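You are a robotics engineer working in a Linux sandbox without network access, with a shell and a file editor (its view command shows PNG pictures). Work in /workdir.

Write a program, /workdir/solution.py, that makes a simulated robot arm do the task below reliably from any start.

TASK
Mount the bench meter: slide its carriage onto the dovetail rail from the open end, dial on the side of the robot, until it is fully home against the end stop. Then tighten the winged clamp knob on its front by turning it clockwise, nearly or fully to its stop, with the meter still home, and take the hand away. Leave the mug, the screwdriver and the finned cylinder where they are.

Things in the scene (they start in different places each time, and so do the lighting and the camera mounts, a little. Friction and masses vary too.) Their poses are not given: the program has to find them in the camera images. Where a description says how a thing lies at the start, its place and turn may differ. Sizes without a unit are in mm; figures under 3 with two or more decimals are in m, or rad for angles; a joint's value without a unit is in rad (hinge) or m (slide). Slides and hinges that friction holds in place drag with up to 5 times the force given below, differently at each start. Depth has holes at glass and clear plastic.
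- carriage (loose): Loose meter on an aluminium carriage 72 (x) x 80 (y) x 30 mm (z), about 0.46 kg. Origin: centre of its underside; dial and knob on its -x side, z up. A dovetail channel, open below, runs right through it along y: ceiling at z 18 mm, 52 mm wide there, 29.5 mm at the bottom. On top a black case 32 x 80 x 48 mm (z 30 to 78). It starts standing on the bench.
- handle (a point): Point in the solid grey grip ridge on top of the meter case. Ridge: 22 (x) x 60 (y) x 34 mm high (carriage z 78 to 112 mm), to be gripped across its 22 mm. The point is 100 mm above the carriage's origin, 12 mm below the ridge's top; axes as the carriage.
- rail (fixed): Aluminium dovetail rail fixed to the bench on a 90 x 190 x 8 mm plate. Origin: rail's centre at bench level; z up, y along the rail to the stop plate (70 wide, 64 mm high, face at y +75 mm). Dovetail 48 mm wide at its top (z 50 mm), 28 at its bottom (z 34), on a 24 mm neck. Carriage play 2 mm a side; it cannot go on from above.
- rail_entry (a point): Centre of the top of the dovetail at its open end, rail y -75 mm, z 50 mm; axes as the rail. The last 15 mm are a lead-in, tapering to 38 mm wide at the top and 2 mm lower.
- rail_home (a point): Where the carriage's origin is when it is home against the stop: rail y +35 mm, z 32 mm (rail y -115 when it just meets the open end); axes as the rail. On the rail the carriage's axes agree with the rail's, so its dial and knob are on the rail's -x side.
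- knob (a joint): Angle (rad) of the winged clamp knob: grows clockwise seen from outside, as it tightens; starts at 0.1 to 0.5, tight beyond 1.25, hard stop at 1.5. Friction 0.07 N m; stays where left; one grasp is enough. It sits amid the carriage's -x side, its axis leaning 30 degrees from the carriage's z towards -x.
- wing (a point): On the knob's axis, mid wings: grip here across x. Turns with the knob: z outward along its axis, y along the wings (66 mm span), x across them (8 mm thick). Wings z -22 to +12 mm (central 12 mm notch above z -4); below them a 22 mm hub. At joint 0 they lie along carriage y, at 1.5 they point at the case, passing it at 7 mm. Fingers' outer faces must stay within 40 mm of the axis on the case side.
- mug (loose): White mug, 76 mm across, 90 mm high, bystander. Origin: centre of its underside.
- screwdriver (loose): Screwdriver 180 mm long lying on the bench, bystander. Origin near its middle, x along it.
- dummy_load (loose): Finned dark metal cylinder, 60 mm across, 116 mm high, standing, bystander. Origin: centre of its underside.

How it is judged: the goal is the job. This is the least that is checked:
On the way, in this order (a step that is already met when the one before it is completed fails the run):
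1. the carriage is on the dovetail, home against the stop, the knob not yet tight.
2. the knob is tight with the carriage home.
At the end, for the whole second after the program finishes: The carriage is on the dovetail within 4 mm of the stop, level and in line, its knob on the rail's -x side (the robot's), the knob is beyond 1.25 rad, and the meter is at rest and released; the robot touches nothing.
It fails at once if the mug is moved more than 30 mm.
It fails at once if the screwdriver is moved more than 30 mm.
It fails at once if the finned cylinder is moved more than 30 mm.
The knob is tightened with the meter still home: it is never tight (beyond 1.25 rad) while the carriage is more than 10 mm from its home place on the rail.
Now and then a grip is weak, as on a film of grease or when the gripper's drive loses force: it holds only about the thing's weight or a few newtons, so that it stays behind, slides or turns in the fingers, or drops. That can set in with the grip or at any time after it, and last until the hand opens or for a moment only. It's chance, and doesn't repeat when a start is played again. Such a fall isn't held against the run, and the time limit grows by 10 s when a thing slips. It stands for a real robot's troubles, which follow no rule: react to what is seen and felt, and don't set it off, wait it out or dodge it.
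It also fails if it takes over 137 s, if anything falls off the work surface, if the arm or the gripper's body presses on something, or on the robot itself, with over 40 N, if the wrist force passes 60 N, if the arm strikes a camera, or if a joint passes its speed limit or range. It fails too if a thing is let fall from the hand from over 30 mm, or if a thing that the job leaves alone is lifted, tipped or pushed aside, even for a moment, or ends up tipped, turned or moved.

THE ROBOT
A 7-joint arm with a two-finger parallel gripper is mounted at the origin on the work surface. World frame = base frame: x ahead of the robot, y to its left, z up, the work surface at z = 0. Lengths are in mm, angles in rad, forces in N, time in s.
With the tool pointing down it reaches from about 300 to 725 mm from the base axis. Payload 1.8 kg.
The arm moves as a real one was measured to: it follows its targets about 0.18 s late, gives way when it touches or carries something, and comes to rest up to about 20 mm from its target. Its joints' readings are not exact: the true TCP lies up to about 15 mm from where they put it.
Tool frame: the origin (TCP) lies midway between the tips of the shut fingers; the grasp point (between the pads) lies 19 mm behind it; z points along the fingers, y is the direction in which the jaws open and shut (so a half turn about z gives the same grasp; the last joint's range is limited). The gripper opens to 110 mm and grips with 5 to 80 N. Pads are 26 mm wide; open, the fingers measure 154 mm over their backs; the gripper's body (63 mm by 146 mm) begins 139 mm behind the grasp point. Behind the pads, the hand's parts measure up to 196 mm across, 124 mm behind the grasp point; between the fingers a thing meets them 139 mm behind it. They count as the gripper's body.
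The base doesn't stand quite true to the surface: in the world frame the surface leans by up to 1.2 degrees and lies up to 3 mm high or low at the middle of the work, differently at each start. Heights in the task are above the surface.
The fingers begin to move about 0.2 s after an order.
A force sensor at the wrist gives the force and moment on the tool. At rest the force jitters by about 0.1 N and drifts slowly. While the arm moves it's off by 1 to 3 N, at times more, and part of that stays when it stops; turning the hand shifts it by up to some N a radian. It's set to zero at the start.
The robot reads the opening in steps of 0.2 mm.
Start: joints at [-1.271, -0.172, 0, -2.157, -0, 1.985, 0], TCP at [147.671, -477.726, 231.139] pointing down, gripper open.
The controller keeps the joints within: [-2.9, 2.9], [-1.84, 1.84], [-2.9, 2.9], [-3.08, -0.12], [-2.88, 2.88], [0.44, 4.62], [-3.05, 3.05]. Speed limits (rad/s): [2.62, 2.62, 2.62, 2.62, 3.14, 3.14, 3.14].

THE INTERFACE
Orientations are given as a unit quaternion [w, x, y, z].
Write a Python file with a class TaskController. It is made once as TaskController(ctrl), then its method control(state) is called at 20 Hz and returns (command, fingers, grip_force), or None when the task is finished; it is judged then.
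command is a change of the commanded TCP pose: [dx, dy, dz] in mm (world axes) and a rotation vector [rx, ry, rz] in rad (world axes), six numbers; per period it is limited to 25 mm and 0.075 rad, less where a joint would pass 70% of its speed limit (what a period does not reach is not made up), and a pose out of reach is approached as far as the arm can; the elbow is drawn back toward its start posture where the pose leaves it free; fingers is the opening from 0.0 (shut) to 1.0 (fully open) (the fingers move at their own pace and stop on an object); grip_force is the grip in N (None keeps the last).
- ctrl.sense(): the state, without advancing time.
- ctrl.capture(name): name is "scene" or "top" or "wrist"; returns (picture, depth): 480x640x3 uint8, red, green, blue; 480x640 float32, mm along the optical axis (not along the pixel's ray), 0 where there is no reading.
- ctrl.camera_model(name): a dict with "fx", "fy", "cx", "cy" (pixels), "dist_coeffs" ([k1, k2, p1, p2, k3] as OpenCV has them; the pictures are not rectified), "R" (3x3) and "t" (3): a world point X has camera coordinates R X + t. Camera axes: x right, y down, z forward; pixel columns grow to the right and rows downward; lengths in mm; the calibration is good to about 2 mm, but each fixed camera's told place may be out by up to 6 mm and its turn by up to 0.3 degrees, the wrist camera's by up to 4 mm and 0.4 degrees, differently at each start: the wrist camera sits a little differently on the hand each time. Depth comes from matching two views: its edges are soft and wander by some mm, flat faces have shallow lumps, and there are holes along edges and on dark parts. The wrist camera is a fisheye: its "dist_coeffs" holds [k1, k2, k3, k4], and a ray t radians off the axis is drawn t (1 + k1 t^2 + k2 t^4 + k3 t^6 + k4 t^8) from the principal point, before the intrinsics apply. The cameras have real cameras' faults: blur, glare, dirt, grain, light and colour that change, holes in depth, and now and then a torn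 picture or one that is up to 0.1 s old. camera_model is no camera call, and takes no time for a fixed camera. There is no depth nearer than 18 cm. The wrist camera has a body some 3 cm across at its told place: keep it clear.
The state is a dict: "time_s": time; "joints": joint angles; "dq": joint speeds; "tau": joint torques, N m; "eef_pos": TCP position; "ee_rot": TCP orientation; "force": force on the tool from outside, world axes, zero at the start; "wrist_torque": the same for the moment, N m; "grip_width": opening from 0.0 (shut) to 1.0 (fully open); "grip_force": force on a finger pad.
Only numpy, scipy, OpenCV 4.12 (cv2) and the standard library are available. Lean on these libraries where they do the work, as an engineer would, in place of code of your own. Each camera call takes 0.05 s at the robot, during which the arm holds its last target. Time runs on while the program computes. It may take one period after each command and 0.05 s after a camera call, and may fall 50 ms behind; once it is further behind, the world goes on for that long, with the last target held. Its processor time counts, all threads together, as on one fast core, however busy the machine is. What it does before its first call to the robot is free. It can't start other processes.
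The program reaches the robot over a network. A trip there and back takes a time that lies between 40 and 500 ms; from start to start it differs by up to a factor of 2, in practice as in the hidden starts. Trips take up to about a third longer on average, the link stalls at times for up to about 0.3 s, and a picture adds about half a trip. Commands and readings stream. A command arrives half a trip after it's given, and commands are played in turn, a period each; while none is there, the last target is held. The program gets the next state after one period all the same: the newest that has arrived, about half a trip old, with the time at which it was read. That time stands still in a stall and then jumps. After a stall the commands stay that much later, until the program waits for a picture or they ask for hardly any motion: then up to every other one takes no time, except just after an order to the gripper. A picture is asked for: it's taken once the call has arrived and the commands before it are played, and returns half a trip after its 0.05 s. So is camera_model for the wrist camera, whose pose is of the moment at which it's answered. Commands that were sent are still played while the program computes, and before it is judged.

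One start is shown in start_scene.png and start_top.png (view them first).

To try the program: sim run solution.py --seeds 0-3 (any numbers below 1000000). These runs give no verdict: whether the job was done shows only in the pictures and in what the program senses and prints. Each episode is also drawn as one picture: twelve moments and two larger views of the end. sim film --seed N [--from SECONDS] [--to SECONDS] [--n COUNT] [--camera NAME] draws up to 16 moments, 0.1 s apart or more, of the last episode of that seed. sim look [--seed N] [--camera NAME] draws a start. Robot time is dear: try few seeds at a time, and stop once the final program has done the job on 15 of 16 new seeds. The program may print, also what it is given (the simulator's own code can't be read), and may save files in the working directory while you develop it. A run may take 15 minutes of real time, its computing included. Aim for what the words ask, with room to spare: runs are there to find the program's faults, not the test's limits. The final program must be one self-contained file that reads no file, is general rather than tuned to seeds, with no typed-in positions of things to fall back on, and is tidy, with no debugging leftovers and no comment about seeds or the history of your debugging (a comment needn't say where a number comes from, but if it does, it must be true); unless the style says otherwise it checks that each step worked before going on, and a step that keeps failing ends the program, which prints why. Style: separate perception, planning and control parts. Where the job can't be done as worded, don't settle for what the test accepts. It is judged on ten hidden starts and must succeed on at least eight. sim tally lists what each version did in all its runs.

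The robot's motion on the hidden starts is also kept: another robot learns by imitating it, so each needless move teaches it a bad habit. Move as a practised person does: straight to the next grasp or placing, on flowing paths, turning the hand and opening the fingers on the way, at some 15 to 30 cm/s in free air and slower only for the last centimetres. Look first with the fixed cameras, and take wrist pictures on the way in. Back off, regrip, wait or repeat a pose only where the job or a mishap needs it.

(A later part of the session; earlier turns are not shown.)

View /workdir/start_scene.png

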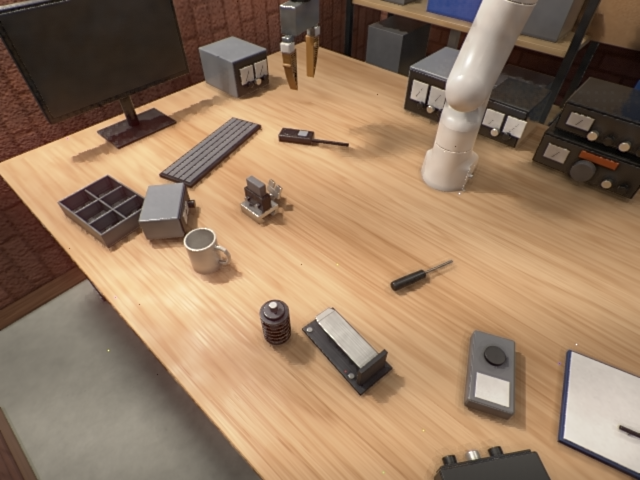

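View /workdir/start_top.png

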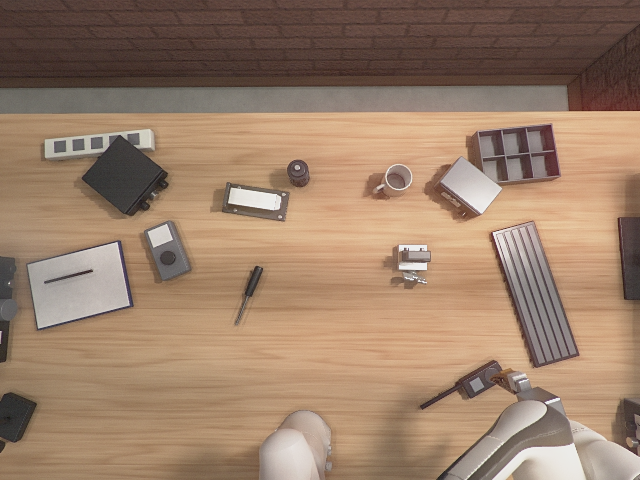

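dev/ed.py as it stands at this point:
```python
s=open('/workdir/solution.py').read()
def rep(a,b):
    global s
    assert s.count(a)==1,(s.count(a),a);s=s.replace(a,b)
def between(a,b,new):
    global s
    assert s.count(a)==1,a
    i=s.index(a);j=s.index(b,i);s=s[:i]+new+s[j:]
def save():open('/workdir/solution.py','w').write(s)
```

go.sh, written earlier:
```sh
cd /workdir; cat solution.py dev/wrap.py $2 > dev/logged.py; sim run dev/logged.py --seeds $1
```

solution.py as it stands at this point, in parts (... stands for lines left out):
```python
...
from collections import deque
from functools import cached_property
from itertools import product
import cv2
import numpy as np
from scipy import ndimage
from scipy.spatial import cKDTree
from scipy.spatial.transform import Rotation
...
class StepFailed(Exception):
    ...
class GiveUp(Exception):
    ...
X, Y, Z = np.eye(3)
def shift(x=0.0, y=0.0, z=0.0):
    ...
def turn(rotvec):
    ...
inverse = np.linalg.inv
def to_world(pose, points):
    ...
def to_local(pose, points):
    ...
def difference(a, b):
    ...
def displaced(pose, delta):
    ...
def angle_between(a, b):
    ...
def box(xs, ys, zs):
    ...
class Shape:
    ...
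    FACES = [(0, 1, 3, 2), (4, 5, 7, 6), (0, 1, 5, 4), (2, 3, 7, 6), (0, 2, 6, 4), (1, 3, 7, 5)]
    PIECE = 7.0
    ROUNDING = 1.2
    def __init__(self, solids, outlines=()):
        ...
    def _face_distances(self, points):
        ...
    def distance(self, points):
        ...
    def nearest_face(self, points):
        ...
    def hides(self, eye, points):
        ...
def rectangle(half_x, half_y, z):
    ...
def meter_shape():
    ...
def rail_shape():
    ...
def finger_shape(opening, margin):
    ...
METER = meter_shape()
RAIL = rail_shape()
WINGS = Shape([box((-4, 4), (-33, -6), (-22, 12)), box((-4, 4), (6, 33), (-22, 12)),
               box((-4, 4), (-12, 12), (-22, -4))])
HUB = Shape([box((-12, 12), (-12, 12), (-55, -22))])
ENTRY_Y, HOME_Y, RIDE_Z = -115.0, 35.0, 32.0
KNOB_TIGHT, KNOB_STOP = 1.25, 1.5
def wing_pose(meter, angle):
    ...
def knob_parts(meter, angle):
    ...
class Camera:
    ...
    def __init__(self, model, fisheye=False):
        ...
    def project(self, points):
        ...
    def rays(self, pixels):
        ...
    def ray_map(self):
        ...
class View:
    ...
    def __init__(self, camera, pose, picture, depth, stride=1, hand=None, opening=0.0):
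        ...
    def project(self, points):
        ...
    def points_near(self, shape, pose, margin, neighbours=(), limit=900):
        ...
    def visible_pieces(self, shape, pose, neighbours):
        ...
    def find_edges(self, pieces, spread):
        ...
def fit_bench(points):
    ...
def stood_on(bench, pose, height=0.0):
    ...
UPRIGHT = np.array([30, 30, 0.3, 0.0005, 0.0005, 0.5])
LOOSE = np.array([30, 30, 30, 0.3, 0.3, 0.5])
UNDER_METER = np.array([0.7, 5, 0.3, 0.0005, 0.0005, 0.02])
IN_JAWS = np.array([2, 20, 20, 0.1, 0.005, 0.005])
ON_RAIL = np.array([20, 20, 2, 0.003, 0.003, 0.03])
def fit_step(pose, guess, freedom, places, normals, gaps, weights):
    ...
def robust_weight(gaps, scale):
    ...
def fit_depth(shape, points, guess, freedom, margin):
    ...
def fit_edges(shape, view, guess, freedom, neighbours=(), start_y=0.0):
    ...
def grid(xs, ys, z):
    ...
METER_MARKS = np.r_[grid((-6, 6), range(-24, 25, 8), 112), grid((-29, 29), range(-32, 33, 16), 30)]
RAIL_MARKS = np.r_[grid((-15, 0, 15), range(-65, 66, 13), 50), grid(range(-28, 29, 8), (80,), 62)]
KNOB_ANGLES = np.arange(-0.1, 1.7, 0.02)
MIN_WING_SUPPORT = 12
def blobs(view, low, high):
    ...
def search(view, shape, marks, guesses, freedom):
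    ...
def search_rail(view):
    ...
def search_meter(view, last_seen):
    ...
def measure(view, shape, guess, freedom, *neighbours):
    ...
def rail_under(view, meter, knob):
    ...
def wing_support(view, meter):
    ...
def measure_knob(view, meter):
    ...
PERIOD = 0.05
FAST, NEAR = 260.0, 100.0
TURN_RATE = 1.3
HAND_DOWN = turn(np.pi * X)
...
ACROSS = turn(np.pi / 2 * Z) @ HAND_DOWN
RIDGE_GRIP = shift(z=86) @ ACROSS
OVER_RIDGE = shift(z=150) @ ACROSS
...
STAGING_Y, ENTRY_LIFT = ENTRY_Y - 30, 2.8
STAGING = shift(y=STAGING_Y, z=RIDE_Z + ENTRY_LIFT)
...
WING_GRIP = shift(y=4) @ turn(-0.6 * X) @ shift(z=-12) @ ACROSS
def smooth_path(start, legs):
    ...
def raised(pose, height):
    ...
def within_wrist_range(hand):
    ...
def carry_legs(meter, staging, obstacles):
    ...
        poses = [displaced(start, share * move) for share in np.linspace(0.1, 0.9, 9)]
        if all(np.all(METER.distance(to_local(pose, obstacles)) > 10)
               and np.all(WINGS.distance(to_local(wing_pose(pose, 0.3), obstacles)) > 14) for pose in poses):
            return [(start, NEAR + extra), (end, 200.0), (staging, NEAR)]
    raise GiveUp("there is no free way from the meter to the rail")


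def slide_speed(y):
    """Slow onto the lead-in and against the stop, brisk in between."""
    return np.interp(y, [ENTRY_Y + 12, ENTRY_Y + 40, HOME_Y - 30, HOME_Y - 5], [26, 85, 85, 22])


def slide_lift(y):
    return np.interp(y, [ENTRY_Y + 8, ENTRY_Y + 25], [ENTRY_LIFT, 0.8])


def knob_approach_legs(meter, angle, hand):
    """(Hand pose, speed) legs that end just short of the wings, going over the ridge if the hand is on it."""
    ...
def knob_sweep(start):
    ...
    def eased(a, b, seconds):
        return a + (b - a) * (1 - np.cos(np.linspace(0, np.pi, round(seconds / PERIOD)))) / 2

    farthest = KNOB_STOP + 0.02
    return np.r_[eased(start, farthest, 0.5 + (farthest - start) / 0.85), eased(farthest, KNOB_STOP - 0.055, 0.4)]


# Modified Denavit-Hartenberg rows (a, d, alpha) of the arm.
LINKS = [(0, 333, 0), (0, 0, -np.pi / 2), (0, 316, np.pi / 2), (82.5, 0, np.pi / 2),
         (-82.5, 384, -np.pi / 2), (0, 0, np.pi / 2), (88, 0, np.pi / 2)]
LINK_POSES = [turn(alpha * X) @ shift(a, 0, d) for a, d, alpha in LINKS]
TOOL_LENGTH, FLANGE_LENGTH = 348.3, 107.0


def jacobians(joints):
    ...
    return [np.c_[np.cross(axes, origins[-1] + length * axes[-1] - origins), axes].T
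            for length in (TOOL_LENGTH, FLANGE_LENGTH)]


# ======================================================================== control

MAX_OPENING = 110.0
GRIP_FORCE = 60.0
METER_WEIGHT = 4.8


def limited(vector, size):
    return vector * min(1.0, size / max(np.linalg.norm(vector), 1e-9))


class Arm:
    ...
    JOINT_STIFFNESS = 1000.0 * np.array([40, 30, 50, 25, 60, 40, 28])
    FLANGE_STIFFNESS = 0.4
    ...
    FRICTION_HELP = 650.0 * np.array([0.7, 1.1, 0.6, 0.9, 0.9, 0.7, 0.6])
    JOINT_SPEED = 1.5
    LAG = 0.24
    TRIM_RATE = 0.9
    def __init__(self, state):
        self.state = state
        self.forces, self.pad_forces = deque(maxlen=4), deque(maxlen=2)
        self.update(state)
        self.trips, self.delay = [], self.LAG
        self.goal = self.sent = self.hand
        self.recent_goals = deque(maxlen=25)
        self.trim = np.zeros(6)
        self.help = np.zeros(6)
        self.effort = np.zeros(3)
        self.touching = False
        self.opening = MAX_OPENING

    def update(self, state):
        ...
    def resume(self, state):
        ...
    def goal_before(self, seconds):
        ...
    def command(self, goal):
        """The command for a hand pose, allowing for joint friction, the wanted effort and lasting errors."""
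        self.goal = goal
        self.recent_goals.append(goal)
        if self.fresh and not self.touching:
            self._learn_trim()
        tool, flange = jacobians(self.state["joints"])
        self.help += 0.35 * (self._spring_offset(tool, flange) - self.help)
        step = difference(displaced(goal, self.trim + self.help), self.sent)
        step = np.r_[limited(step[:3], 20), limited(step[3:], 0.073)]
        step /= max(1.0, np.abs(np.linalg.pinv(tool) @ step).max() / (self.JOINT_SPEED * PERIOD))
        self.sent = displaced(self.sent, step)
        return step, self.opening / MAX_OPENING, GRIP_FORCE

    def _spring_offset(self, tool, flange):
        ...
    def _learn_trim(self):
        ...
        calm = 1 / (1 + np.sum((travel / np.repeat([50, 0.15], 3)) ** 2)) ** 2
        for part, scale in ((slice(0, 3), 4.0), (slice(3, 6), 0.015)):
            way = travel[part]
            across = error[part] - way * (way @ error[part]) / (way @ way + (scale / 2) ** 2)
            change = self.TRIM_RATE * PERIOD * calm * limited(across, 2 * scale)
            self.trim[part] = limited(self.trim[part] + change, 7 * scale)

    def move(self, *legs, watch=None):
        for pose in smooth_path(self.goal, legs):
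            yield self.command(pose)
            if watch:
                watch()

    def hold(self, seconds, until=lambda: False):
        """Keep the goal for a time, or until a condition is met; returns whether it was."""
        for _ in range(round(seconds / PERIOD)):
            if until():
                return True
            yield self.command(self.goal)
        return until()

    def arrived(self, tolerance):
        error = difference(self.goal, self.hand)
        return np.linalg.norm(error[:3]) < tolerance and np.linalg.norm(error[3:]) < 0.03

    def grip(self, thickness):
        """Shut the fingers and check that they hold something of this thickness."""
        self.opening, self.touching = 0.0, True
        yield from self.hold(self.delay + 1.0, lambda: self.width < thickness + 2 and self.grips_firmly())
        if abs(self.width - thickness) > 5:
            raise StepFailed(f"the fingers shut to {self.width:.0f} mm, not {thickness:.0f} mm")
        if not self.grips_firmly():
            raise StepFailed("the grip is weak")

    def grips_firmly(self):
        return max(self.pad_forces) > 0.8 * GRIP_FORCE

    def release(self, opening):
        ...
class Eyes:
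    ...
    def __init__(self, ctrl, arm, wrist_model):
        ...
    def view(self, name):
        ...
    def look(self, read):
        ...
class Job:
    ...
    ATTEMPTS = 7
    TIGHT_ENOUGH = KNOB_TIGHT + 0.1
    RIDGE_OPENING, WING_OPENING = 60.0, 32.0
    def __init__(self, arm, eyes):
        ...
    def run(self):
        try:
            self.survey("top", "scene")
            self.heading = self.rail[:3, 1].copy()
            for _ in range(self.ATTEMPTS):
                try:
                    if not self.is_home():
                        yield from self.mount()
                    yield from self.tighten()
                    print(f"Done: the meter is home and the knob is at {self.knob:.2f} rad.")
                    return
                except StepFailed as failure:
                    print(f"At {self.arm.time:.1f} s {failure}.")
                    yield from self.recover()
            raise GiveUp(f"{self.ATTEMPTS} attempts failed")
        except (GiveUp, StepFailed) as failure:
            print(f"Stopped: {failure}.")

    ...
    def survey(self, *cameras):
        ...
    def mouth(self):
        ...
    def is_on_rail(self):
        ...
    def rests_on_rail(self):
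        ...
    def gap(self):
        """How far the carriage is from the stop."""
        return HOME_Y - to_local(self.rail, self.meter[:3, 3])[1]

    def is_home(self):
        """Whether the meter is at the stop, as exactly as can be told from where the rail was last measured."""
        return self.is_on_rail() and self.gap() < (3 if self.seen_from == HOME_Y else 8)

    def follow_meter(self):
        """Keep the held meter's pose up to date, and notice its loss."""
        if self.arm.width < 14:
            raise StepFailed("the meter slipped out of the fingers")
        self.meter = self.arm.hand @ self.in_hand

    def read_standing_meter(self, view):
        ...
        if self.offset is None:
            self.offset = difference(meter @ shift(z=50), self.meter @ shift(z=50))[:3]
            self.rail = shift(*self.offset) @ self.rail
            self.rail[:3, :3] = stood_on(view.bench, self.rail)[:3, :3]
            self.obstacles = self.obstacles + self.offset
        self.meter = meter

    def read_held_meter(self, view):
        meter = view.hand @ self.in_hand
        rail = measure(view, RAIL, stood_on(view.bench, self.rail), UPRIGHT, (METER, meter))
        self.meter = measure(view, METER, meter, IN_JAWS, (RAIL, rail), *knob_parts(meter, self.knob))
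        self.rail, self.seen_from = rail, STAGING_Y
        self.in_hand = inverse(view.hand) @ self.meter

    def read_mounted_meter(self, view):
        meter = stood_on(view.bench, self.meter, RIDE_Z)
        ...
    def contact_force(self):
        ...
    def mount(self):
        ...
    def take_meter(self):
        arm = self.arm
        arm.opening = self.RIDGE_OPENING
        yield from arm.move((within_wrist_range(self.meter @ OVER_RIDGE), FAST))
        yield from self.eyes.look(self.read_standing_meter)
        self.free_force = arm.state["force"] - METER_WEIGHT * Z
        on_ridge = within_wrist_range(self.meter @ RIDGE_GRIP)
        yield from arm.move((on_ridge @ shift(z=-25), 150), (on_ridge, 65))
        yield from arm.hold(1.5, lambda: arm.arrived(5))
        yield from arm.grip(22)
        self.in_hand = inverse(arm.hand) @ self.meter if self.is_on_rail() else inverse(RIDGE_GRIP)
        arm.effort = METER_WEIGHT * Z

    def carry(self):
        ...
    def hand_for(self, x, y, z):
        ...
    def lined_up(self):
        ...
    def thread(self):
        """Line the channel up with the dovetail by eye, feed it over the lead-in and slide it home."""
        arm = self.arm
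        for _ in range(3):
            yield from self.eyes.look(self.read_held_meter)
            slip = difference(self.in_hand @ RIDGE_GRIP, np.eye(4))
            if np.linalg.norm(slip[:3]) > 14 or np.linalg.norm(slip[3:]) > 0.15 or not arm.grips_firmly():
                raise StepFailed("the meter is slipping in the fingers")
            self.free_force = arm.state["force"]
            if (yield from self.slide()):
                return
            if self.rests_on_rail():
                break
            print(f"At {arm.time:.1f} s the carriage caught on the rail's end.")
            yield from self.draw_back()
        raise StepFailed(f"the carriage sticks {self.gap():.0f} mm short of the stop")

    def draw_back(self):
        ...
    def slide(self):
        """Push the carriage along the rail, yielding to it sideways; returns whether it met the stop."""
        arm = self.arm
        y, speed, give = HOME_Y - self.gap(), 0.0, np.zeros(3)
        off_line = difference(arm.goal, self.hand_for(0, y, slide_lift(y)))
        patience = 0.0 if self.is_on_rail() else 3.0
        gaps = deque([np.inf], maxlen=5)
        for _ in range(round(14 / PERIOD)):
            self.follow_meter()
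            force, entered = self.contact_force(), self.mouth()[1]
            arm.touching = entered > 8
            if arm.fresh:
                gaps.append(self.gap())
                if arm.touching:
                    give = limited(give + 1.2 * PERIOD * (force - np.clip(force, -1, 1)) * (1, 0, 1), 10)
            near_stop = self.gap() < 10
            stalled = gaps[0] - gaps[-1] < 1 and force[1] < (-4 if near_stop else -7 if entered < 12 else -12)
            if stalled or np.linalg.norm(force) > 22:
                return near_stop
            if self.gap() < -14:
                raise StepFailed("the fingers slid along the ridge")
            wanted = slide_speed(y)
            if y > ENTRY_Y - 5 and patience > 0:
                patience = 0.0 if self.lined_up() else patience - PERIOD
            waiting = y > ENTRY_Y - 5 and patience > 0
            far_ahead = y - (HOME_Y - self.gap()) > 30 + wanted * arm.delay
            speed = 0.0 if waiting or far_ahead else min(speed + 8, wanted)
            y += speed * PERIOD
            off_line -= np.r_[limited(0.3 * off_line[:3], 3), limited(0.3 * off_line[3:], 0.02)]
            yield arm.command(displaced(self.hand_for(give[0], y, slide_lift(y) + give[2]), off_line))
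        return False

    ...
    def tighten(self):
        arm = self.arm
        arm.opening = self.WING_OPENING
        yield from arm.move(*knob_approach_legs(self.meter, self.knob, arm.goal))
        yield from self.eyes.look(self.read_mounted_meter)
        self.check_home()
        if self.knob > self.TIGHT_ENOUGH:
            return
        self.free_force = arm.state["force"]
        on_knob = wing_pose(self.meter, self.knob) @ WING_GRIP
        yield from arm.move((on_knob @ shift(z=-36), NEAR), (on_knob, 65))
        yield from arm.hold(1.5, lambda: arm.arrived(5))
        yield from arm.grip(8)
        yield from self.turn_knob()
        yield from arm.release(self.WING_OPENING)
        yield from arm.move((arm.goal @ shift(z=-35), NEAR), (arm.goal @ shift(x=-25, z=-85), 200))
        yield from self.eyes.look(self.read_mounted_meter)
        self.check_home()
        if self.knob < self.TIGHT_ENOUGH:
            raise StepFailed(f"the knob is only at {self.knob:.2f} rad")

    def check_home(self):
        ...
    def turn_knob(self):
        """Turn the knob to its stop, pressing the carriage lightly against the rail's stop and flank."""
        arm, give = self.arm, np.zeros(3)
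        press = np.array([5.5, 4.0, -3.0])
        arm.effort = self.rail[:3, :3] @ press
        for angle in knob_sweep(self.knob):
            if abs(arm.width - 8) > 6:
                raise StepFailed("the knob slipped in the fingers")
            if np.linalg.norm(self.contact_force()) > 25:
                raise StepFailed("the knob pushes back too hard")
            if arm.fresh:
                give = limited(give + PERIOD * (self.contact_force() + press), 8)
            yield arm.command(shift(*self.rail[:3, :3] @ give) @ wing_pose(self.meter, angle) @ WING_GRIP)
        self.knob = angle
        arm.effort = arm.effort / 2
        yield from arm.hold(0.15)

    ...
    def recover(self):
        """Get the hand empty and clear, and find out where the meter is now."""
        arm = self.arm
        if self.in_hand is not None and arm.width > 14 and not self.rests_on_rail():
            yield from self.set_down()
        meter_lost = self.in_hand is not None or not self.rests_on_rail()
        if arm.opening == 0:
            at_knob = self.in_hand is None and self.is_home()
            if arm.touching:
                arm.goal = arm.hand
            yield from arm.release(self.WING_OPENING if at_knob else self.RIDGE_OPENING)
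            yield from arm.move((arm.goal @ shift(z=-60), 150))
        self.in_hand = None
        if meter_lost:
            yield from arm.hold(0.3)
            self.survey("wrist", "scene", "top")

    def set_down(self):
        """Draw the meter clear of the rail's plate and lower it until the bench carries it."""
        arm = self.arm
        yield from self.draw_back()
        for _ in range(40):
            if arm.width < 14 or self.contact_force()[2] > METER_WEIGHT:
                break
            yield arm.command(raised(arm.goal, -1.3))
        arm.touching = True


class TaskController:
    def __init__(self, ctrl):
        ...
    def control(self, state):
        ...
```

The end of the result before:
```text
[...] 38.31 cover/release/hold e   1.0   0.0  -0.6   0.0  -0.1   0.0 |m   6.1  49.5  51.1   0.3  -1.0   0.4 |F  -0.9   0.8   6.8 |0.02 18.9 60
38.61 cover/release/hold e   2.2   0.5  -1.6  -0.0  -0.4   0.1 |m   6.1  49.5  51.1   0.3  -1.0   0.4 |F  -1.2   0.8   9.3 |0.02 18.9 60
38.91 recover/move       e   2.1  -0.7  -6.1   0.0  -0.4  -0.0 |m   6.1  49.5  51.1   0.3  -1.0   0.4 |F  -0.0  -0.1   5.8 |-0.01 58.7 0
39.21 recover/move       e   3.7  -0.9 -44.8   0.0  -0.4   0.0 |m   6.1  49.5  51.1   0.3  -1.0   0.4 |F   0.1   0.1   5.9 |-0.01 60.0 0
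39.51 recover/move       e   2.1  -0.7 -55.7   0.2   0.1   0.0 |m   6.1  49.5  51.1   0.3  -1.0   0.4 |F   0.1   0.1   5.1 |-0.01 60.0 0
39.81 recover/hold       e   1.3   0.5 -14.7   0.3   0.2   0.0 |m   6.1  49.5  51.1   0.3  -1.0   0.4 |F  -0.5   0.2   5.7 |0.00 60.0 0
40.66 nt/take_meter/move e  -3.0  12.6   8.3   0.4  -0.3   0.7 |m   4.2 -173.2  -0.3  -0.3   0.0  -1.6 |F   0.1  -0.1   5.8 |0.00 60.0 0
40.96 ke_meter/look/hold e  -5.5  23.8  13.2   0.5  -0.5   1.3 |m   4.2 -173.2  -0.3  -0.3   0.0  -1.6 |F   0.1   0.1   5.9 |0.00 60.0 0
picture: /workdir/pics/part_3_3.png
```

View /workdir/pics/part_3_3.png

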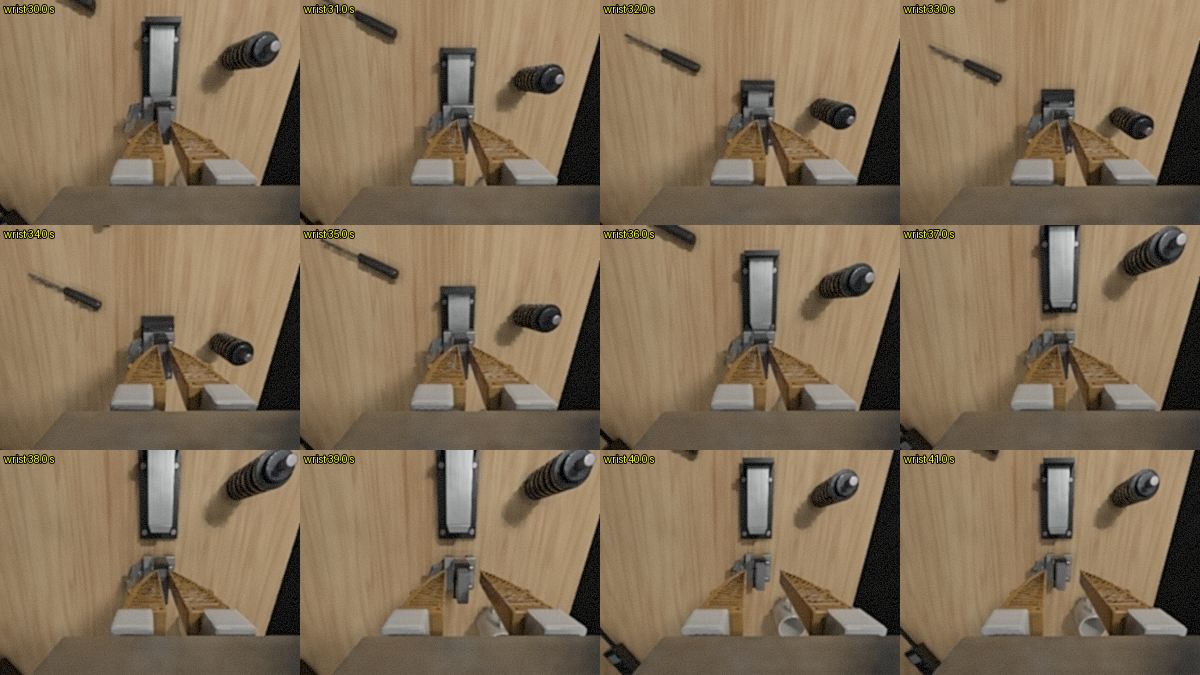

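```bash
cd /workdir; python3 - <<'E'
import sys;sys.path.insert(0,'dev')
from ed import *
between("def slide_speed","def slide_lift",'''def slide_speed(y, entered):
    """Slow until the carriage is known to be over the rail's end and again near the stop, brisk in between."""
    return min(np.interp(entered, [6, 14], [26, 85]), np.interp(y, [HOME_Y - 30, HOME_Y - 5], [85, 22]))


''')
rep("slide_speed(y)\n","slide_speed(y, entered)\n")
between("            near_stop = self.gap() < 10","            wanted = ",'''            if self.gap() < -14:
                self.meter = self.rail @ shift(0, HOME_Y, RIDE_Z)
                raise StepFailed("the fingers slid along the ridge")
            if self.gap() < 10:
                if force[1] < (-4 if gaps[0] - gaps[-1] < 1 else -8):
                    return True
            elif force[1] < (-4.5 if entered < 12 else -8) or np.linalg.norm(force) > 22:
                return False
''')
rep("GRIP_FORCE = 60.0\n","RIDGE_SQUEEZE, WING_SQUEEZE = 60.0, 40.0\n")
rep("self.opening / MAX_OPENING, GRIP_FORCE","self.opening / MAX_OPENING, self.squeeze")
rep("0.8 * GRIP_FORCE","0.8 * self.squeeze")
rep("        self.opening = MAX_OPENING\n","        self.opening, self.squeeze = MAX_OPENING, RIDGE_SQUEEZE\n")
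rep("def grip(self, thickness):","def grip(self, thickness, squeeze):")
rep("self.opening, self.touching = 0.0, True","self.opening, self.squeeze, self.touching = 0.0, squeeze, True")
rep("arm.grip(22)","arm.grip(22, RIDGE_SQUEEZE)");rep("arm.grip(8)","arm.grip(8, WING_SQUEEZE)")
rep('''        press = np.array([5.5, 4.0, -3.0])
        arm.effort = self.rail[:3, :3] @ press
        for angle in knob_sweep(self.knob):
''','''        sweep = knob_sweep(self.knob)
        for angle, press in zip(sweep, knob_presses(len(sweep))):
            arm.effort = self.rail[:3, :3] @ press
''')
rep('''        self.knob = angle
        arm.effort = arm.effort / 2
        yield from arm.hold(0.15)
''','''        self.knob = sweep[-1]
        yield from arm.hold(0.2)
''')
rep("# Modified Den",'''def knob_presses(count):
    """Forces on the knob in the rail's axes, one per period. The push to the stop eases to let it straighten."""
    return [np.array([5.5, np.interp(left, [8, 24], [1.0, 3.5]), -3.0]) for left in range(count, 0, -1)]


# Modified Den''')
rep("    def read_held_meter(self, view):\n","    def read_held_meter(self, view):\n        if not self.holds_meter():\n            return\n")
rep("self.eyes.look(self.read_held_meter)\n","self.eyes.look(self.read_held_meter)\n            self.follow_meter()\n")
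rep("        if self.arm.width < 14:\n","        if not self.holds_meter():\n")
rep("if self.in_hand is not None and arm.width > 14 and not","if self.holds_meter() and not")
rep("if arm.width < 14 or self","if not self.holds_meter() or self")
rep("    def follow_meter(self):","    def holds_meter(self):\n        return self.in_hand is not None and self.arm.width > 14\n\n    def follow_meter(self):")
rep('''                    print(f"Done: the meter is home and the knob is at {self.knob:.2f} rad.")
''','''                    skew = np.degrees(angle_between(self.meter[:3, 1], self.rail[:3, 1]))
                    print(f"Done: the meter is {self.gap():.1f} mm from the stop and {skew:.1f} degrees out of line, "
                          f"the knob is at {self.knob:.2f} rad.")
''')
rep('''    def move(self, *legs, watch=None):
        for pose in smooth_path(self.goal, legs):
            yield self.command(pose)
            if watch:
                watch()
''','''    def move(self, *legs):
        for pose in smooth_path(self.goal, legs):
            yield self.command(pose)
''')
save()
E
grep -c watch solution.py; sed -n '/= planning/,$p' solution.py
```

```bash
cd /workdir; sed -i '/k==34078/d' dev/f1.py; bash dev/go.sh 2-3 dev/f1.py
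```

```text
0
# ======================================================================== planning

PERIOD = 0.05
FAST, NEAR = 260.0, 100.0
TURN_RATE = 1.3

HAND_DOWN = turn(np.pi * X)
# Jaws across a thing's x, wrist camera on its +y side: from there it sees the carriage meet the rail.
ACROSS = turn(np.pi / 2 * Z) @ HAND_DOWN
RIDGE_GRIP = shift(z=86) @ ACROSS
OVER_RIDGE = shift(z=150) @ ACROSS
# The carriage is lined up short of the rail, at the height that leaves most room all round the lead-in.
STAGING_Y, ENTRY_LIFT = ENTRY_Y - 30, 2.8
STAGING = shift(y=STAGING_Y, z=RIDE_Z + ENTRY_LIFT)
# Along the knob's axis the wrist would be straight, and singular. So the hand leans in the plane of the
# wings, which leaves the jaws flat on them, and comes upright as the knob turns.
WING_GRIP = shift(y=4) @ turn(-0.6 * X) @ shift(z=-12) @ ACROSS


def smooth_path(start, legs):
    """One hand pose per period along (pose, speed) legs, with rounded corners and a soft start and stop."""
    poses = np.array([start] + [pose for pose, _ in legs])
    corners = np.array([difference(pose, HAND_DOWN) for pose in poses])
    moves = np.diff(corners, axis=0)
    wrist_moves = np.diff(poses[:, :3, 3] - TOOL_LENGTH * poses[:, :3, 2], axis=0)
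    durations = np.max([np.linalg.norm(moves[:, :3], axis=1) / [speed for _, speed in legs],
                        np.linalg.norm(moves[:, 3:], axis=1) / TURN_RATE,
                        np.linalg.norm(wrist_moves, axis=1) / FAST], axis=0)
    times = np.r_[0, np.cumsum(durations + 1e-6)]
    window = np.hanning(11)[1:-1]
    ticks = np.arange(-4 * PERIOD, times[-1] + 5 * PERIOD, PERIOD)
    samples = np.transpose([np.interp(ticks, times, values) for values in corners.T])
    samples = ndimage.convolve1d(samples, window / window.sum(), axis=0, mode="nearest")
    return [displaced(HAND_DOWN, sample) for sample in samples[1:]]


def raised(pose, height):
    return shift(z=height) @ pose


def within_wrist_range(hand):
    """A downward hand pose, turned back as far as the last joint needs; the jaws then turn the meter to suit."""
    twist = np.arctan2(hand[1, 0], hand[0, 0]) - np.arctan2(hand[1, 3], hand[0, 3])
    excess = twist - np.clip(twist, -2.93, 2.93)
    if abs(excess) > 0.5:
        raise GiveUp("the meter is turned beyond the range of the wrist")
    return displaced(hand, np.r_[0, 0, 0, -excess * Z])


def carry_legs(meter, staging, obstacles):
    """(Meter pose, speed) legs: straight up, then across to the rail as low as the obstacles allow."""
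    lifted = raised(meter, 48)
    for extra in range(0, 121, 20):
        start, end = raised(lifted, extra), raised(staging, extra)
        move = difference(end, start)
        poses = [displaced(start, share * move) for share in np.linspace(0.1, 0.9, 9)]
        if all(np.all(METER.distance(to_local(pose, obstacles)) > 10)
               and np.all(WINGS.distance(to_local(wing_pose(pose, 0.3), obstacles)) > 14) for pose in poses):
            return [(start, NEAR + extra), (end, 200.0), (staging, NEAR)]
    raise GiveUp("there is no free way from the meter to the rail")


def slide_speed(y, entered):
    """Slow until the carriage is known to be over the rail's end and again near the stop, brisk in between."""
    return min(np.interp(entered, [6, 14], [26, 85]), np.interp(y, [HOME_Y - 30, HOME_Y - 5], [85, 22]))


def slide_lift(y):
    return np.interp(y, [ENTRY_Y + 8, ENTRY_Y + 25], [ENTRY_LIFT, 0.8])


def knob_approach_legs(meter, angle, hand):
    """(Hand pose, speed) legs that end just short of the wings, going over the ridge if the hand is on it."""
    over_knob = wing_pose(meter, angle) @ WING_GRIP @ shift(z=-55)
    if to_local(meter, hand[:3, 3])[0] < -40:
        return [(over_knob, 150)]
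    over_ridge = meter @ shift(z=135) @ ACROSS
    beside_ridge = displaced(over_ridge, difference(over_knob, over_ridge) * (0.6, 0.6, 0.1, 0.5, 0.5, 0.5))
    return [(over_ridge, 150), (beside_ridge, FAST), (over_knob, 150)]


def knob_sweep(start):
    """The hand's angle about the knob's axis, one per period.

    Tightening skews the carriage within its play, so the turn ends with a slight turn back that straightens it.
    """
    def eased(a, b, seconds):
        return a + (b - a) * (1 - np.cos(np.linspace(0, np.pi, round(seconds / PERIOD)))) / 2

    farthest = KNOB_STOP + 0.02
    return np.r_[eased(start, farthest, 0.5 + (farthest - start) / 0.85), eased(farthest, KNOB_STOP - 0.055, 0.4)]


def knob_presses(count):
    """Forces on the knob in the rail's axes, one per period. The push to the stop eases to let it straighten."""
    return [np.array([5.5, np.interp(left, [8, 24], [1.0, 3.5]), -3.0]) for left in range(count, 0, -1)]


# Modified Denavit-Hartenberg rows (a, d, alpha) of the arm.
LINKS = [(0, 333, 0), (0, 0, -np.pi / 2), (0, 316, np.pi / 2), (82.5, 0, np.pi / 2),
         (-82.5, 384, -np.pi / 2), (0, 0, np.pi / 2), (88, 0, np.pi / 2)]
LINK_POSES = [turn(alpha * X) @ shift(a, 0, d) for a, d, alpha in LINKS]
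TOOL_LENGTH, FLANGE_LENGTH = 348.3, 107.0


def jacobians(joints):
    """The arm's Jacobians at the TCP and at the flange."""
    frames = [np.eye(4)]
    for link, angle in zip(LINK_POSES, joints):
        frames.append(frames[-1] @ link @ turn(angle * Z))
    axes, origins = np.array(frames)[1:, :3, 2], np.array(frames)[1:, :3, 3]
    return [np.c_[np.cross(axes, origins[-1] + length * axes[-1] - origins), axes].T
            for length in (TOOL_LENGTH, FLANGE_LENGTH)]


# ======================================================================== control

MAX_OPENING = 110.0
RIDGE_SQUEEZE, WING_SQUEEZE = 60.0, 40.0
METER_WEIGHT = 4.8


def limited(vector, size):
    return vector * min(1.0, size / max(np.linalg.norm(vector), 1e-9))


class Arm:
    """Makes the soft, sticky arm follow hand poses. Its moves are generators of one command per period."""

    JOINT_STIFFNESS = 1000.0 * np.array([40, 30, 50, 25, 60, 40, 28])
    FLANGE_STIFFNESS = 0.4
    # Well under the joints' own friction, so that the arm is helped along but never driven past its goal.
    FRICTION_HELP = 650.0 * np.array([0.7, 1.1, 0.6, 0.9, 0.9, 0.7, 0.6])
    JOINT_SPEED = 1.5
    LAG = 0.24
    TRIM_RATE = 0.9

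    def __init__(self, state):
        self.state = state
        self.forces, self.pad_forces = deque(maxlen=4), deque(maxlen=2)
        self.update(state)
        self.trips, self.delay = [], self.LAG
        self.goal = self.sent = self.hand
        self.recent_goals = deque(maxlen=25)
        self.trim = np.zeros(6)
        self.help = np.zeros(6)
        self.effort = np.zeros(3)
        self.touching = False
        self.opening, self.squeeze = MAX_OPENING, RIDGE_SQUEEZE

    def update(self, state):
        self.fresh = state["time_s"] > self.state["time_s"]
        self.state = state
        self.time = state["time_s"]
        self.hand = shift(*state["eef_pos"])
        self.hand[:3, :3] = Rotation.from_quat(state["ee_rot"], scalar_first=True).as_matrix()
        self.width = state["grip_width"] * MAX_OPENING
        self.pad_forces.append(state["grip_force"])
        self.forces.append(state["force"])
        self.force = np.mean(self.forces, axis=0)

    def resume(self, state):
        """Go on after a picture. The time it took, a period and one and a half trips, tells the link's delay."""
        self.trips.append((state["time_s"] - self.time - PERIOD) / 1.5)
        self.delay = self.LAG + np.clip(np.median(self.trips), 0.04, 0.7)
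        self.recent_goals.extend([self.goal] * self.recent_goals.maxlen)
        self.update(state)

    def goal_before(self, seconds):
        return self.recent_goals[-1 - round(seconds / PERIOD)]

    def command(self, goal):
        """The command for a hand pose, allowing for joint friction, the wanted effort and lasting errors."""
        self.goal = goal
        self.recent_goals.append(goal)
        if self.fresh and not self.touching:
            self._learn_trim()
        tool, flange = jacobians(self.state["joints"])
        self.help += 0.35 * (self._spring_offset(tool, flange) - self.help)
        step = difference(displaced(goal, self.trim + self.help), self.sent)
        step = np.r_[limited(step[:3], 20), limited(step[3:], 0.073)]
        step /= max(1.0, np.abs(np.linalg.pinv(tool) @ step).max() / (self.JOINT_SPEED * PERIOD))
        self.sent = displaced(self.sent, step)
        return step, self.opening / MAX_OPENING, self.squeeze

    def _spring_offset(self, tool, flange):
        """How far the target must lead the hand to offset joint friction and exert the effort."""
        stiffness = np.diag(self.JOINT_STIFFNESS) + self.FLANGE_STIFFNESS * flange[:3].T @ flange[:3]
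        error = difference(self.goal_before(self.delay), self.hand)
        to_go = np.linalg.pinv(tool) @ (difference(self.goal, self.goal_before(self.LAG)) + error)
        torques = self.FRICTION_HELP * np.clip(to_go / 0.004, -1, 1) + tool[:3].T @ self.effort
        return tool @ np.linalg.solve(stiffness, torques)

    def _learn_trim(self):
        """Integrate the error at low speed, leaving out the part along the path, which is mere lateness."""
        error = difference(self.goal_before(self.delay), self.hand)
        travel = difference(self.goal, self.goal_before(self.delay + 0.2))
        calm = 1 / (1 + np.sum((travel / np.repeat([50, 0.15], 3)) ** 2)) ** 2
        for part, scale in ((slice(0, 3), 4.0), (slice(3, 6), 0.015)):
            way = travel[part]
            across = error[part] - way * (way @ error[part]) / (way @ way + (scale / 2) ** 2)
            change = self.TRIM_RATE * PERIOD * calm * limited(across, 2 * scale)
            self.trim[part] = limited(self.trim[part] + change, 7 * scale)

    def move(self, *legs):
        for pose in smooth_path(self.goal, legs):
            yield self.command(pose)

    def hold(self, seconds, until=lambda: False):
        """Keep the goal for a time, or until a condition is met; returns whether it was."""
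        for _ in range(round(seconds / PERIOD)):
            if until():
                return True
            yield self.command(self.goal)
        return until()

    def arrived(self, tolerance):
        error = difference(self.goal, self.hand)
        return np.linalg.norm(error[:3]) < tolerance and np.linalg.norm(error[3:]) < 0.03

    def grip(self, thickness, squeeze):
        """Shut the fingers and check that they hold something of this thickness."""
        self.opening, self.squeeze, self.touching = 0.0, squeeze, True
        yield from self.hold(self.delay + 1.0, lambda: self.width < thickness + 2 and self.grips_firmly())
        if abs(self.width - thickness) > 5:
            raise StepFailed(f"the fingers shut to {self.width:.0f} mm, not {thickness:.0f} mm")
        if not self.grips_firmly():
            raise StepFailed("the grip is weak")

    def grips_firmly(self):
        return max(self.pad_forces) > 0.8 * self.squeeze

    def release(self, opening):
        self.opening, self.effort = opening, np.zeros(3)
        if not (yield from self.hold(self.delay + 2.0, lambda: self.width > min(opening - 3, 27))):
            raise GiveUp("the fingers do not open")
        self.touching = False


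class Eyes:
    """Takes pictures, and places those of the wrist camera by the arm's readings."""

    def __init__(self, ctrl, arm, wrist_model):
        self.ctrl, self.arm = ctrl, arm
        self.wrist = Camera(wrist_model, fisheye=True)
        self.mount = inverse(arm.hand) @ self.wrist.told_pose

    def view(self, name):
        arm = self.arm
        arm.update(self.ctrl.sense())
        picture, depth = self.ctrl.capture(name)
        arm.resume(self.ctrl.sense())
        if name == "wrist":
            return View(self.wrist, arm.hand @ self.mount, picture, depth, 2, arm.hand, arm.width)
        camera = Camera(self.ctrl.camera_model(name))
        return View(camera, camera.told_pose, picture, depth)

    def look(self, read):
        """Let the hand come to rest and return read(wrist view), with a new picture if one is spoilt."""
        yield from self.arm.hold(0.3)
        for _ in range(2):
            try:
                return read(self.view("wrist"))
            except StepFailed:
                continue
        return read(self.view("wrist"))


class Job:
    """The steps of the job. Poses of things are kept where the arm's own readings would put them."""

    ATTEMPTS = 7
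    TIGHT_ENOUGH = KNOB_TIGHT + 0.1
    RIDGE_OPENING, WING_OPENING = 60.0, 32.0

    def __init__(self, arm, eyes):
        self.arm, self.eyes = arm, eyes
        self.rail = self.meter = self.obstacles = self.in_hand = None
        self.knob = 0.3
        self.offset = None          # from the fixed cameras' world to that of the arm's readings
        self.heading = None         # the rail's direction according to the fixed cameras
        self.seen_from = STAGING_Y  # how far along the rail the hand was when it last measured it
        self.free_force = arm.force

    def run(self):
        try:
            self.survey("top", "scene")
            self.heading = self.rail[:3, 1].copy()
            for _ in range(self.ATTEMPTS):
                try:
                    if not self.is_home():
                        yield from self.mount()
                    yield from self.tighten()
                    skew = np.degrees(angle_between(self.meter[:3, 1], self.rail[:3, 1]))
                    print(f"Done: the meter is {self.gap():.1f} mm from the stop and {skew:.1f} degrees out of line, "
                          f"the knob is at {self.knob:.2f} rad.")
                    return
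                except StepFailed as failure:
                    print(f"At {self.arm.time:.1f} s {failure}.")
                    yield from self.recover()
            raise GiveUp(f"{self.ATTEMPTS} attempts failed")
        except (GiveUp, StepFailed) as failure:
            print(f"Stopped: {failure}.")

    # ---- what is known

    def survey(self, *cameras):
        """Find the meter, and the rail if it is not known yet, with as few pictures as will do."""
        last_seen, self.meter = self.meter, None
        for name in cameras * 2:
            try:
                view = self.eyes.view(name)
            except StepFailed:
                continue
            if self.rail is None:
                self.rail = search_rail(view)
            if self.meter is None:
                self.meter = search_meter(view, last_seen)
                if self.meter is not None and self.offset is not None and name != "wrist":
                    self.meter = shift(*self.offset) @ self.meter
            if self.meter is not None and self.obstacles is None:
                local = to_local(self.meter, view.points)
                others = (np.abs(local[:, :2] - (-24, 0)) > (76, 54)).any(1)
                self.obstacles = view.points[others & (local[:, 2] < 140)][::4]
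            if self.rail is not None and self.meter is not None:
                return
        raise GiveUp(f"no camera shows the {'rail' if self.rail is None else 'meter standing upright'}")

    def mouth(self):
        """Where the leading end of the carriage's channel is, from the top of the rail's open end."""
        return to_local(self.rail, to_world(self.meter, np.array([0, 40, 18.0]))) - (0, -75, 50)

    def is_on_rail(self):
        x, y, z = self.mouth()
        return abs(x) < 13 and y > 0 and abs(z) < 13

    def rests_on_rail(self):
        """Whether the carriage is on far enough to stay there when let go."""
        return self.is_on_rail() and self.mouth()[1] > 55

    def gap(self):
        """How far the carriage is from the stop."""
        return HOME_Y - to_local(self.rail, self.meter[:3, 3])[1]

    def is_home(self):
        """Whether the meter is at the stop, as exactly as can be told from where the rail was last measured."""
        return self.is_on_rail() and self.gap() < (3 if self.seen_from == HOME_Y else 8)

    def holds_meter(self):
        return self.in_hand is not None and self.arm.width > 14

    def follow_meter(self):
        """Keep the held meter's pose up to date, and notice its loss."""
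        if not self.holds_meter():
            raise StepFailed("the meter slipped out of the fingers")
        self.meter = self.arm.hand @ self.in_hand

    def read_standing_meter(self, view):
        """Measure the meter. The arm's readings misplace the rail by about as much as they misplace the meter."""
        meter = measure(view, METER, self.meter, LOOSE, (RAIL, self.rail))
        if angle_between(meter[:3, 2], view.bench[:3, 2]) > 0.6:
            raise StepFailed("the meter does not stand upright")
        if self.offset is None:
            self.offset = difference(meter @ shift(z=50), self.meter @ shift(z=50))[:3]
            self.rail = shift(*self.offset) @ self.rail
            self.rail[:3, :3] = stood_on(view.bench, self.rail)[:3, :3]
            self.obstacles = self.obstacles + self.offset
        self.meter = meter

    def read_held_meter(self, view):
        if not self.holds_meter():
            return
        meter = view.hand @ self.in_hand
        rail = measure(view, RAIL, stood_on(view.bench, self.rail), UPRIGHT, (METER, meter))
        self.meter = measure(view, METER, meter, IN_JAWS, (RAIL, rail), *knob_parts(meter, self.knob))
        self.rail, self.seen_from = rail, STAGING_Y
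        self.in_hand = inverse(view.hand) @ self.meter

    def read_mounted_meter(self, view):
        meter = stood_on(view.bench, self.meter, RIDE_Z)
        rail = meter @ shift(y=-HOME_Y, z=-RIDE_Z)
        meter = measure(view, METER, meter, ON_RAIL, (RAIL, rail), *knob_parts(meter, self.knob))
        self.knob = measure_knob(view, meter)
        self.rail, self.seen_from = rail_under(view, meter, self.knob), HOME_Y
        self.meter = meter

    def contact_force(self):
        """The force on the hand since it was last free, in the rail's axes."""
        return (self.arm.force - self.free_force) @ self.rail[:3, :3]

    # ---- mounting the meter

    def mount(self):
        yield from self.take_meter()
        if not self.is_on_rail():
            yield from self.carry()
            yield from self.thread()
        elif not (yield from self.slide()):
            raise StepFailed(f"the carriage sticks {self.gap():.0f} mm short of the stop")
        # Ease the push, so that the hand does not spring forward as it lets go.
        self.arm.goal = shift(*2 * self.rail[:3, 1]) @ self.arm.hand
        yield from self.arm.release(self.WING_OPENING + 4)
        self.in_hand = None

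    def take_meter(self):
        arm = self.arm
        arm.opening = self.RIDGE_OPENING
        yield from arm.move((within_wrist_range(self.meter @ OVER_RIDGE), FAST))
        yield from self.eyes.look(self.read_standing_meter)
        self.free_force = arm.state["force"] - METER_WEIGHT * Z
        on_ridge = within_wrist_range(self.meter @ RIDGE_GRIP)
        yield from arm.move((on_ridge @ shift(z=-25), 150), (on_ridge, 65))
        yield from arm.hold(1.5, lambda: arm.arrived(5))
        yield from arm.grip(22, RIDGE_SQUEEZE)
        self.in_hand = inverse(arm.hand) @ self.meter if self.is_on_rail() else inverse(RIDGE_GRIP)
        arm.effort = METER_WEIGHT * Z

    def carry(self):
        arm, start = self.arm, self.arm.goal
        arm.touching = False
        legs = carry_legs(start @ self.in_hand, self.rail @ STAGING, self.obstacles)
        for pose in smooth_path(start, [(meter @ RIDGE_GRIP, speed) for meter, speed in legs]):
            yield arm.command(pose)
            self.follow_meter()
            if not arm.grips_firmly() and np.linalg.norm(difference(pose, start)[:3]) < 20:
                yield from arm.move((start, NEAR))
                self.in_hand = None
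                raise StepFailed("the grip is too weak to lift the meter")

    def hand_for(self, x, y, z):
        """The hand pose that holds the carriage at a place along the rail, z above its riding height.

        The hand's angle is misread more than its line of travel, so that line comes from the fixed camera.
        """
        drift = (self.heading - self.rail[:3, 1]) * (y - self.seen_from)
        return shift(*drift) @ self.rail @ shift(x, y, RIDE_Z + z) @ inverse(self.in_hand)

    def lined_up(self):
        x, _, z = self.mouth()
        return np.hypot(x, z - ENTRY_LIFT) < 2 and np.linalg.norm(difference(self.meter, self.rail)[3:]) < 0.035

    def thread(self):
        """Line the channel up with the dovetail by eye, feed it over the lead-in and slide it home."""
        arm = self.arm
        for _ in range(3):
            yield from self.eyes.look(self.read_held_meter)
            self.follow_meter()
            slip = difference(self.in_hand @ RIDGE_GRIP, np.eye(4))
            if np.linalg.norm(slip[:3]) > 14 or np.linalg.norm(slip[3:]) > 0.15 or not arm.grips_firmly():
                raise StepFailed("the meter is slipping in the fingers")
            self.free_force = arm.state["force"]
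            if (yield from self.slide()):
                return
            if self.rests_on_rail():
                break
            print(f"At {arm.time:.1f} s the carriage caught on the rail's end.")
            yield from self.draw_back()
        raise StepFailed(f"the carriage sticks {self.gap():.0f} mm short of the stop")

    def draw_back(self):
        yield from self.arm.move((self.hand_for(0, STAGING_Y, ENTRY_LIFT), 70))
        self.arm.touching = False

    def slide(self):
        """Push the carriage along the rail, yielding to it sideways; returns whether it met the stop."""
        arm = self.arm
        y, speed, give = HOME_Y - self.gap(), 0.0, np.zeros(3)
        off_line = difference(arm.goal, self.hand_for(0, y, slide_lift(y)))
        patience = 0.0 if self.is_on_rail() else 3.0
        gaps = deque([np.inf], maxlen=5)
        for _ in range(round(14 / PERIOD)):
            self.follow_meter()
            force, entered = self.contact_force(), self.mouth()[1]
            arm.touching = entered > 8
            if arm.fresh:
                gaps.append(self.gap())
                if arm.touching:
                    give = limited(give + 1.2 * PERIOD * (force - np.clip(force, -1, 1)) * (1, 0, 1), 10)
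            if self.gap() < -14:
                self.meter = self.rail @ shift(0, HOME_Y, RIDE_Z)
                raise StepFailed("the fingers slid along the ridge")
            if self.gap() < 10:
                if force[1] < (-4 if gaps[0] - gaps[-1] < 1 else -8):
                    return True
            elif force[1] < (-4.5 if entered < 12 else -8) or np.linalg.norm(force) > 22:
                return False
            wanted = slide_speed(y, entered)
            if y > ENTRY_Y - 5 and patience > 0:
                patience = 0.0 if self.lined_up() else patience - PERIOD
            waiting = y > ENTRY_Y - 5 and patience > 0
            far_ahead = y - (HOME_Y - self.gap()) > 30 + wanted * arm.delay
            speed = 0.0 if waiting or far_ahead else min(speed + 8, wanted)
            y += speed * PERIOD
            off_line -= np.r_[limited(0.3 * off_line[:3], 3), limited(0.3 * off_line[3:], 0.02)]
            yield arm.command(displaced(self.hand_for(give[0], y, slide_lift(y) + give[2]), off_line))
        return False

    # ---- tightening the knob

    def tighten(self):
        arm = self.arm
        arm.opening = self.WING_OPENING
        yield from arm.move(*knob_approach_legs(self.meter, self.knob, arm.goal))
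        yield from self.eyes.look(self.read_mounted_meter)
        self.check_home()
        if self.knob > self.TIGHT_ENOUGH:
            return
        self.free_force = arm.state["force"]
        on_knob = wing_pose(self.meter, self.knob) @ WING_GRIP
        yield from arm.move((on_knob @ shift(z=-36), NEAR), (on_knob, 65))
        yield from arm.hold(1.5, lambda: arm.arrived(5))
        yield from arm.grip(8, WING_SQUEEZE)
        yield from self.turn_knob()
        yield from arm.release(self.WING_OPENING)
        yield from arm.move((arm.goal @ shift(z=-35), NEAR), (arm.goal @ shift(x=-25, z=-85), 200))
        yield from self.eyes.look(self.read_mounted_meter)
        self.check_home()
        if self.knob < self.TIGHT_ENOUGH:
            raise StepFailed(f"the knob is only at {self.knob:.2f} rad")

    def check_home(self):
        if not self.is_home():
            raise StepFailed(f"the meter is {self.gap():.0f} mm from the stop")

    def turn_knob(self):
        """Turn the knob to its stop, pressing the carriage lightly against the rail's stop and flank."""
        arm, give = self.arm, np.zeros(3)
        sweep = knob_sweep(self.knob)
        for angle, press in zip(sweep, knob_presses(len(sweep))):
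            arm.effort = self.rail[:3, :3] @ press
            if abs(arm.width - 8) > 6:
                raise StepFailed("the knob slipped in the fingers")
            if np.linalg.norm(self.contact_force()) > 25:
                raise StepFailed("the knob pushes back too hard")
            if arm.fresh:
                give = limited(give + PERIOD * (self.contact_force() + press), 8)
            yield arm.command(shift(*self.rail[:3, :3] @ give) @ wing_pose(self.meter, angle) @ WING_GRIP)
        self.knob = sweep[-1]
        yield from arm.hold(0.2)

    # ---- mishaps

    def recover(self):
        """Get the hand empty and clear, and find out where the meter is now."""
        arm = self.arm
        if self.holds_meter() and not self.rests_on_rail():
            yield from self.set_down()
        meter_lost = self.in_hand is not None or not self.rests_on_rail()
        if arm.opening == 0:
            at_knob = self.in_hand is None and self.is_home()
            if arm.touching:
                arm.goal = arm.hand
            yield from arm.release(self.WING_OPENING if at_knob else self.RIDGE_OPENING)
            yield from arm.move((arm.goal @ shift(z=-60), 150))
        self.in_hand = None
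        if meter_lost:
            yield from arm.hold(0.3)
            self.survey("wrist", "scene", "top")

    def set_down(self):
        """Draw the meter clear of the rail's plate and lower it until the bench carries it."""
        arm = self.arm
        yield from self.draw_back()
        for _ in range(40):
            if not self.holds_meter() or self.contact_force()[2] > METER_WEIGHT:
                break
            yield arm.command(raised(arm.goal, -1.3))
        arm.touching = True


class TaskController:
    def __init__(self, ctrl):
        self.ctrl = ctrl
        self.arm = self.job = self.steps = None

    def control(self, state):
        if self.steps is None:
            wrist_model = self.ctrl.camera_model("wrist")
            self.arm = Arm(self.ctrl.sense())
            self.job = Job(self.arm, Eyes(self.ctrl, self.arm, wrist_model))
            self.steps = self.job.run()
        else:
            self.arm.update(state)
        return next(self.steps, None)
```

```text
seed 2: ran (25.3 s, 0.38 s of it while the program computed)
  peaks (forces smoothed over 0.04 s; joint_speed as a share of its limit): {'wrist_N': 11.47, 'joint_speed': 0.39}
  printed:
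    log 34078
     3.9 stan rel [ 111.4 -153.5   -5.2   -0.3   -1.2  -15.6] knob 0.3 m0.88 
     8.1 held rel [   2.7 -150.4   42.7   -0.    -0.3   -0.9] knob 0.3 r0.95 r0.93 r0.89 r0.93 r0.89 m0.98 grip [ 2.2  1.8 -2.5 -0.2  0.9  0. ] rail [479.7 -13.  -13.7]
     16.7 moun rel [ 0.5 33.9 31.2  0.   0.1 -0.4] knob 0.18 m0.95 r0.98 r0.87 r0.76 r0.51 
     23.8 moun rel [ 2.1 37.1 32.3 -0.1  0.1 -0.2] knob 1.48 m0.99 r0.93 r0.92 r0.75 r0.77 
    Done: the meter is -2.1 mm from the stop and 0.2 degrees out of line, the knob is at 1.48 rad.
seed 3: ran (32.73 s, 0.49 s of it while the program computed)
  peaks (forces smoothed over 0.04 s; joint_speed as a share of its limit): {'wrist_N': 10.14, 'joint_speed': 0.42}
  printed:
    log 72452
     4.0 stan rel [-123.2 -216.9   -8.7    0.1    0.   -27.6] knob 0.3 m0.93 
     8.4 held rel [   1.2 -141.    38.    -1.    -0.2   -0.8] knob 0.3 r1.00 r0.92 r0.93 r0.93 r0.87 m0.98 grip [ 2.5  0.7 -2.8 -0.2 -1.   0.2] rail [610.8  19.3   2.9]
       inject aim
    At 11.0 s the carriage caught on the rail's end.
     13.2 held rel [  -3.9 -154.5   25.6   -2.    -0.    -0.4] knob 0.3 r1.00 r0.81 r0.81 r0.90 r0.78 m0.98 grip [ 1.9  0.8 -2.4 -0.1 -2.7  0.1] rail [610.5  22.3   3.1]
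       inject drop at entry 35 15.8
    At 19.0 s the fingers slid along the ridge.
     24.0 moun rel [ 0.4 32.6 31.7  0.   0.1 -0.5] knob 0.4 m0.87 r0.98 r1.00 r0.54 r0.58 
     31.2 moun rel [ 2.4 35.3 31.9 -0.1  0.2 -0.2] knob 1.46 m0.93 r0.88 r0.87 r0.67 r0.67 
    Done: the meter is -0.3 mm from the stop and 0.2 degrees out of line, the knob is at 1.46 rad.
seed 2 drawn, picture: /workdir/pics/film_19_2.png
seed 3 drawn, picture: /workdir/pics/film_19_3.png
2 run
```

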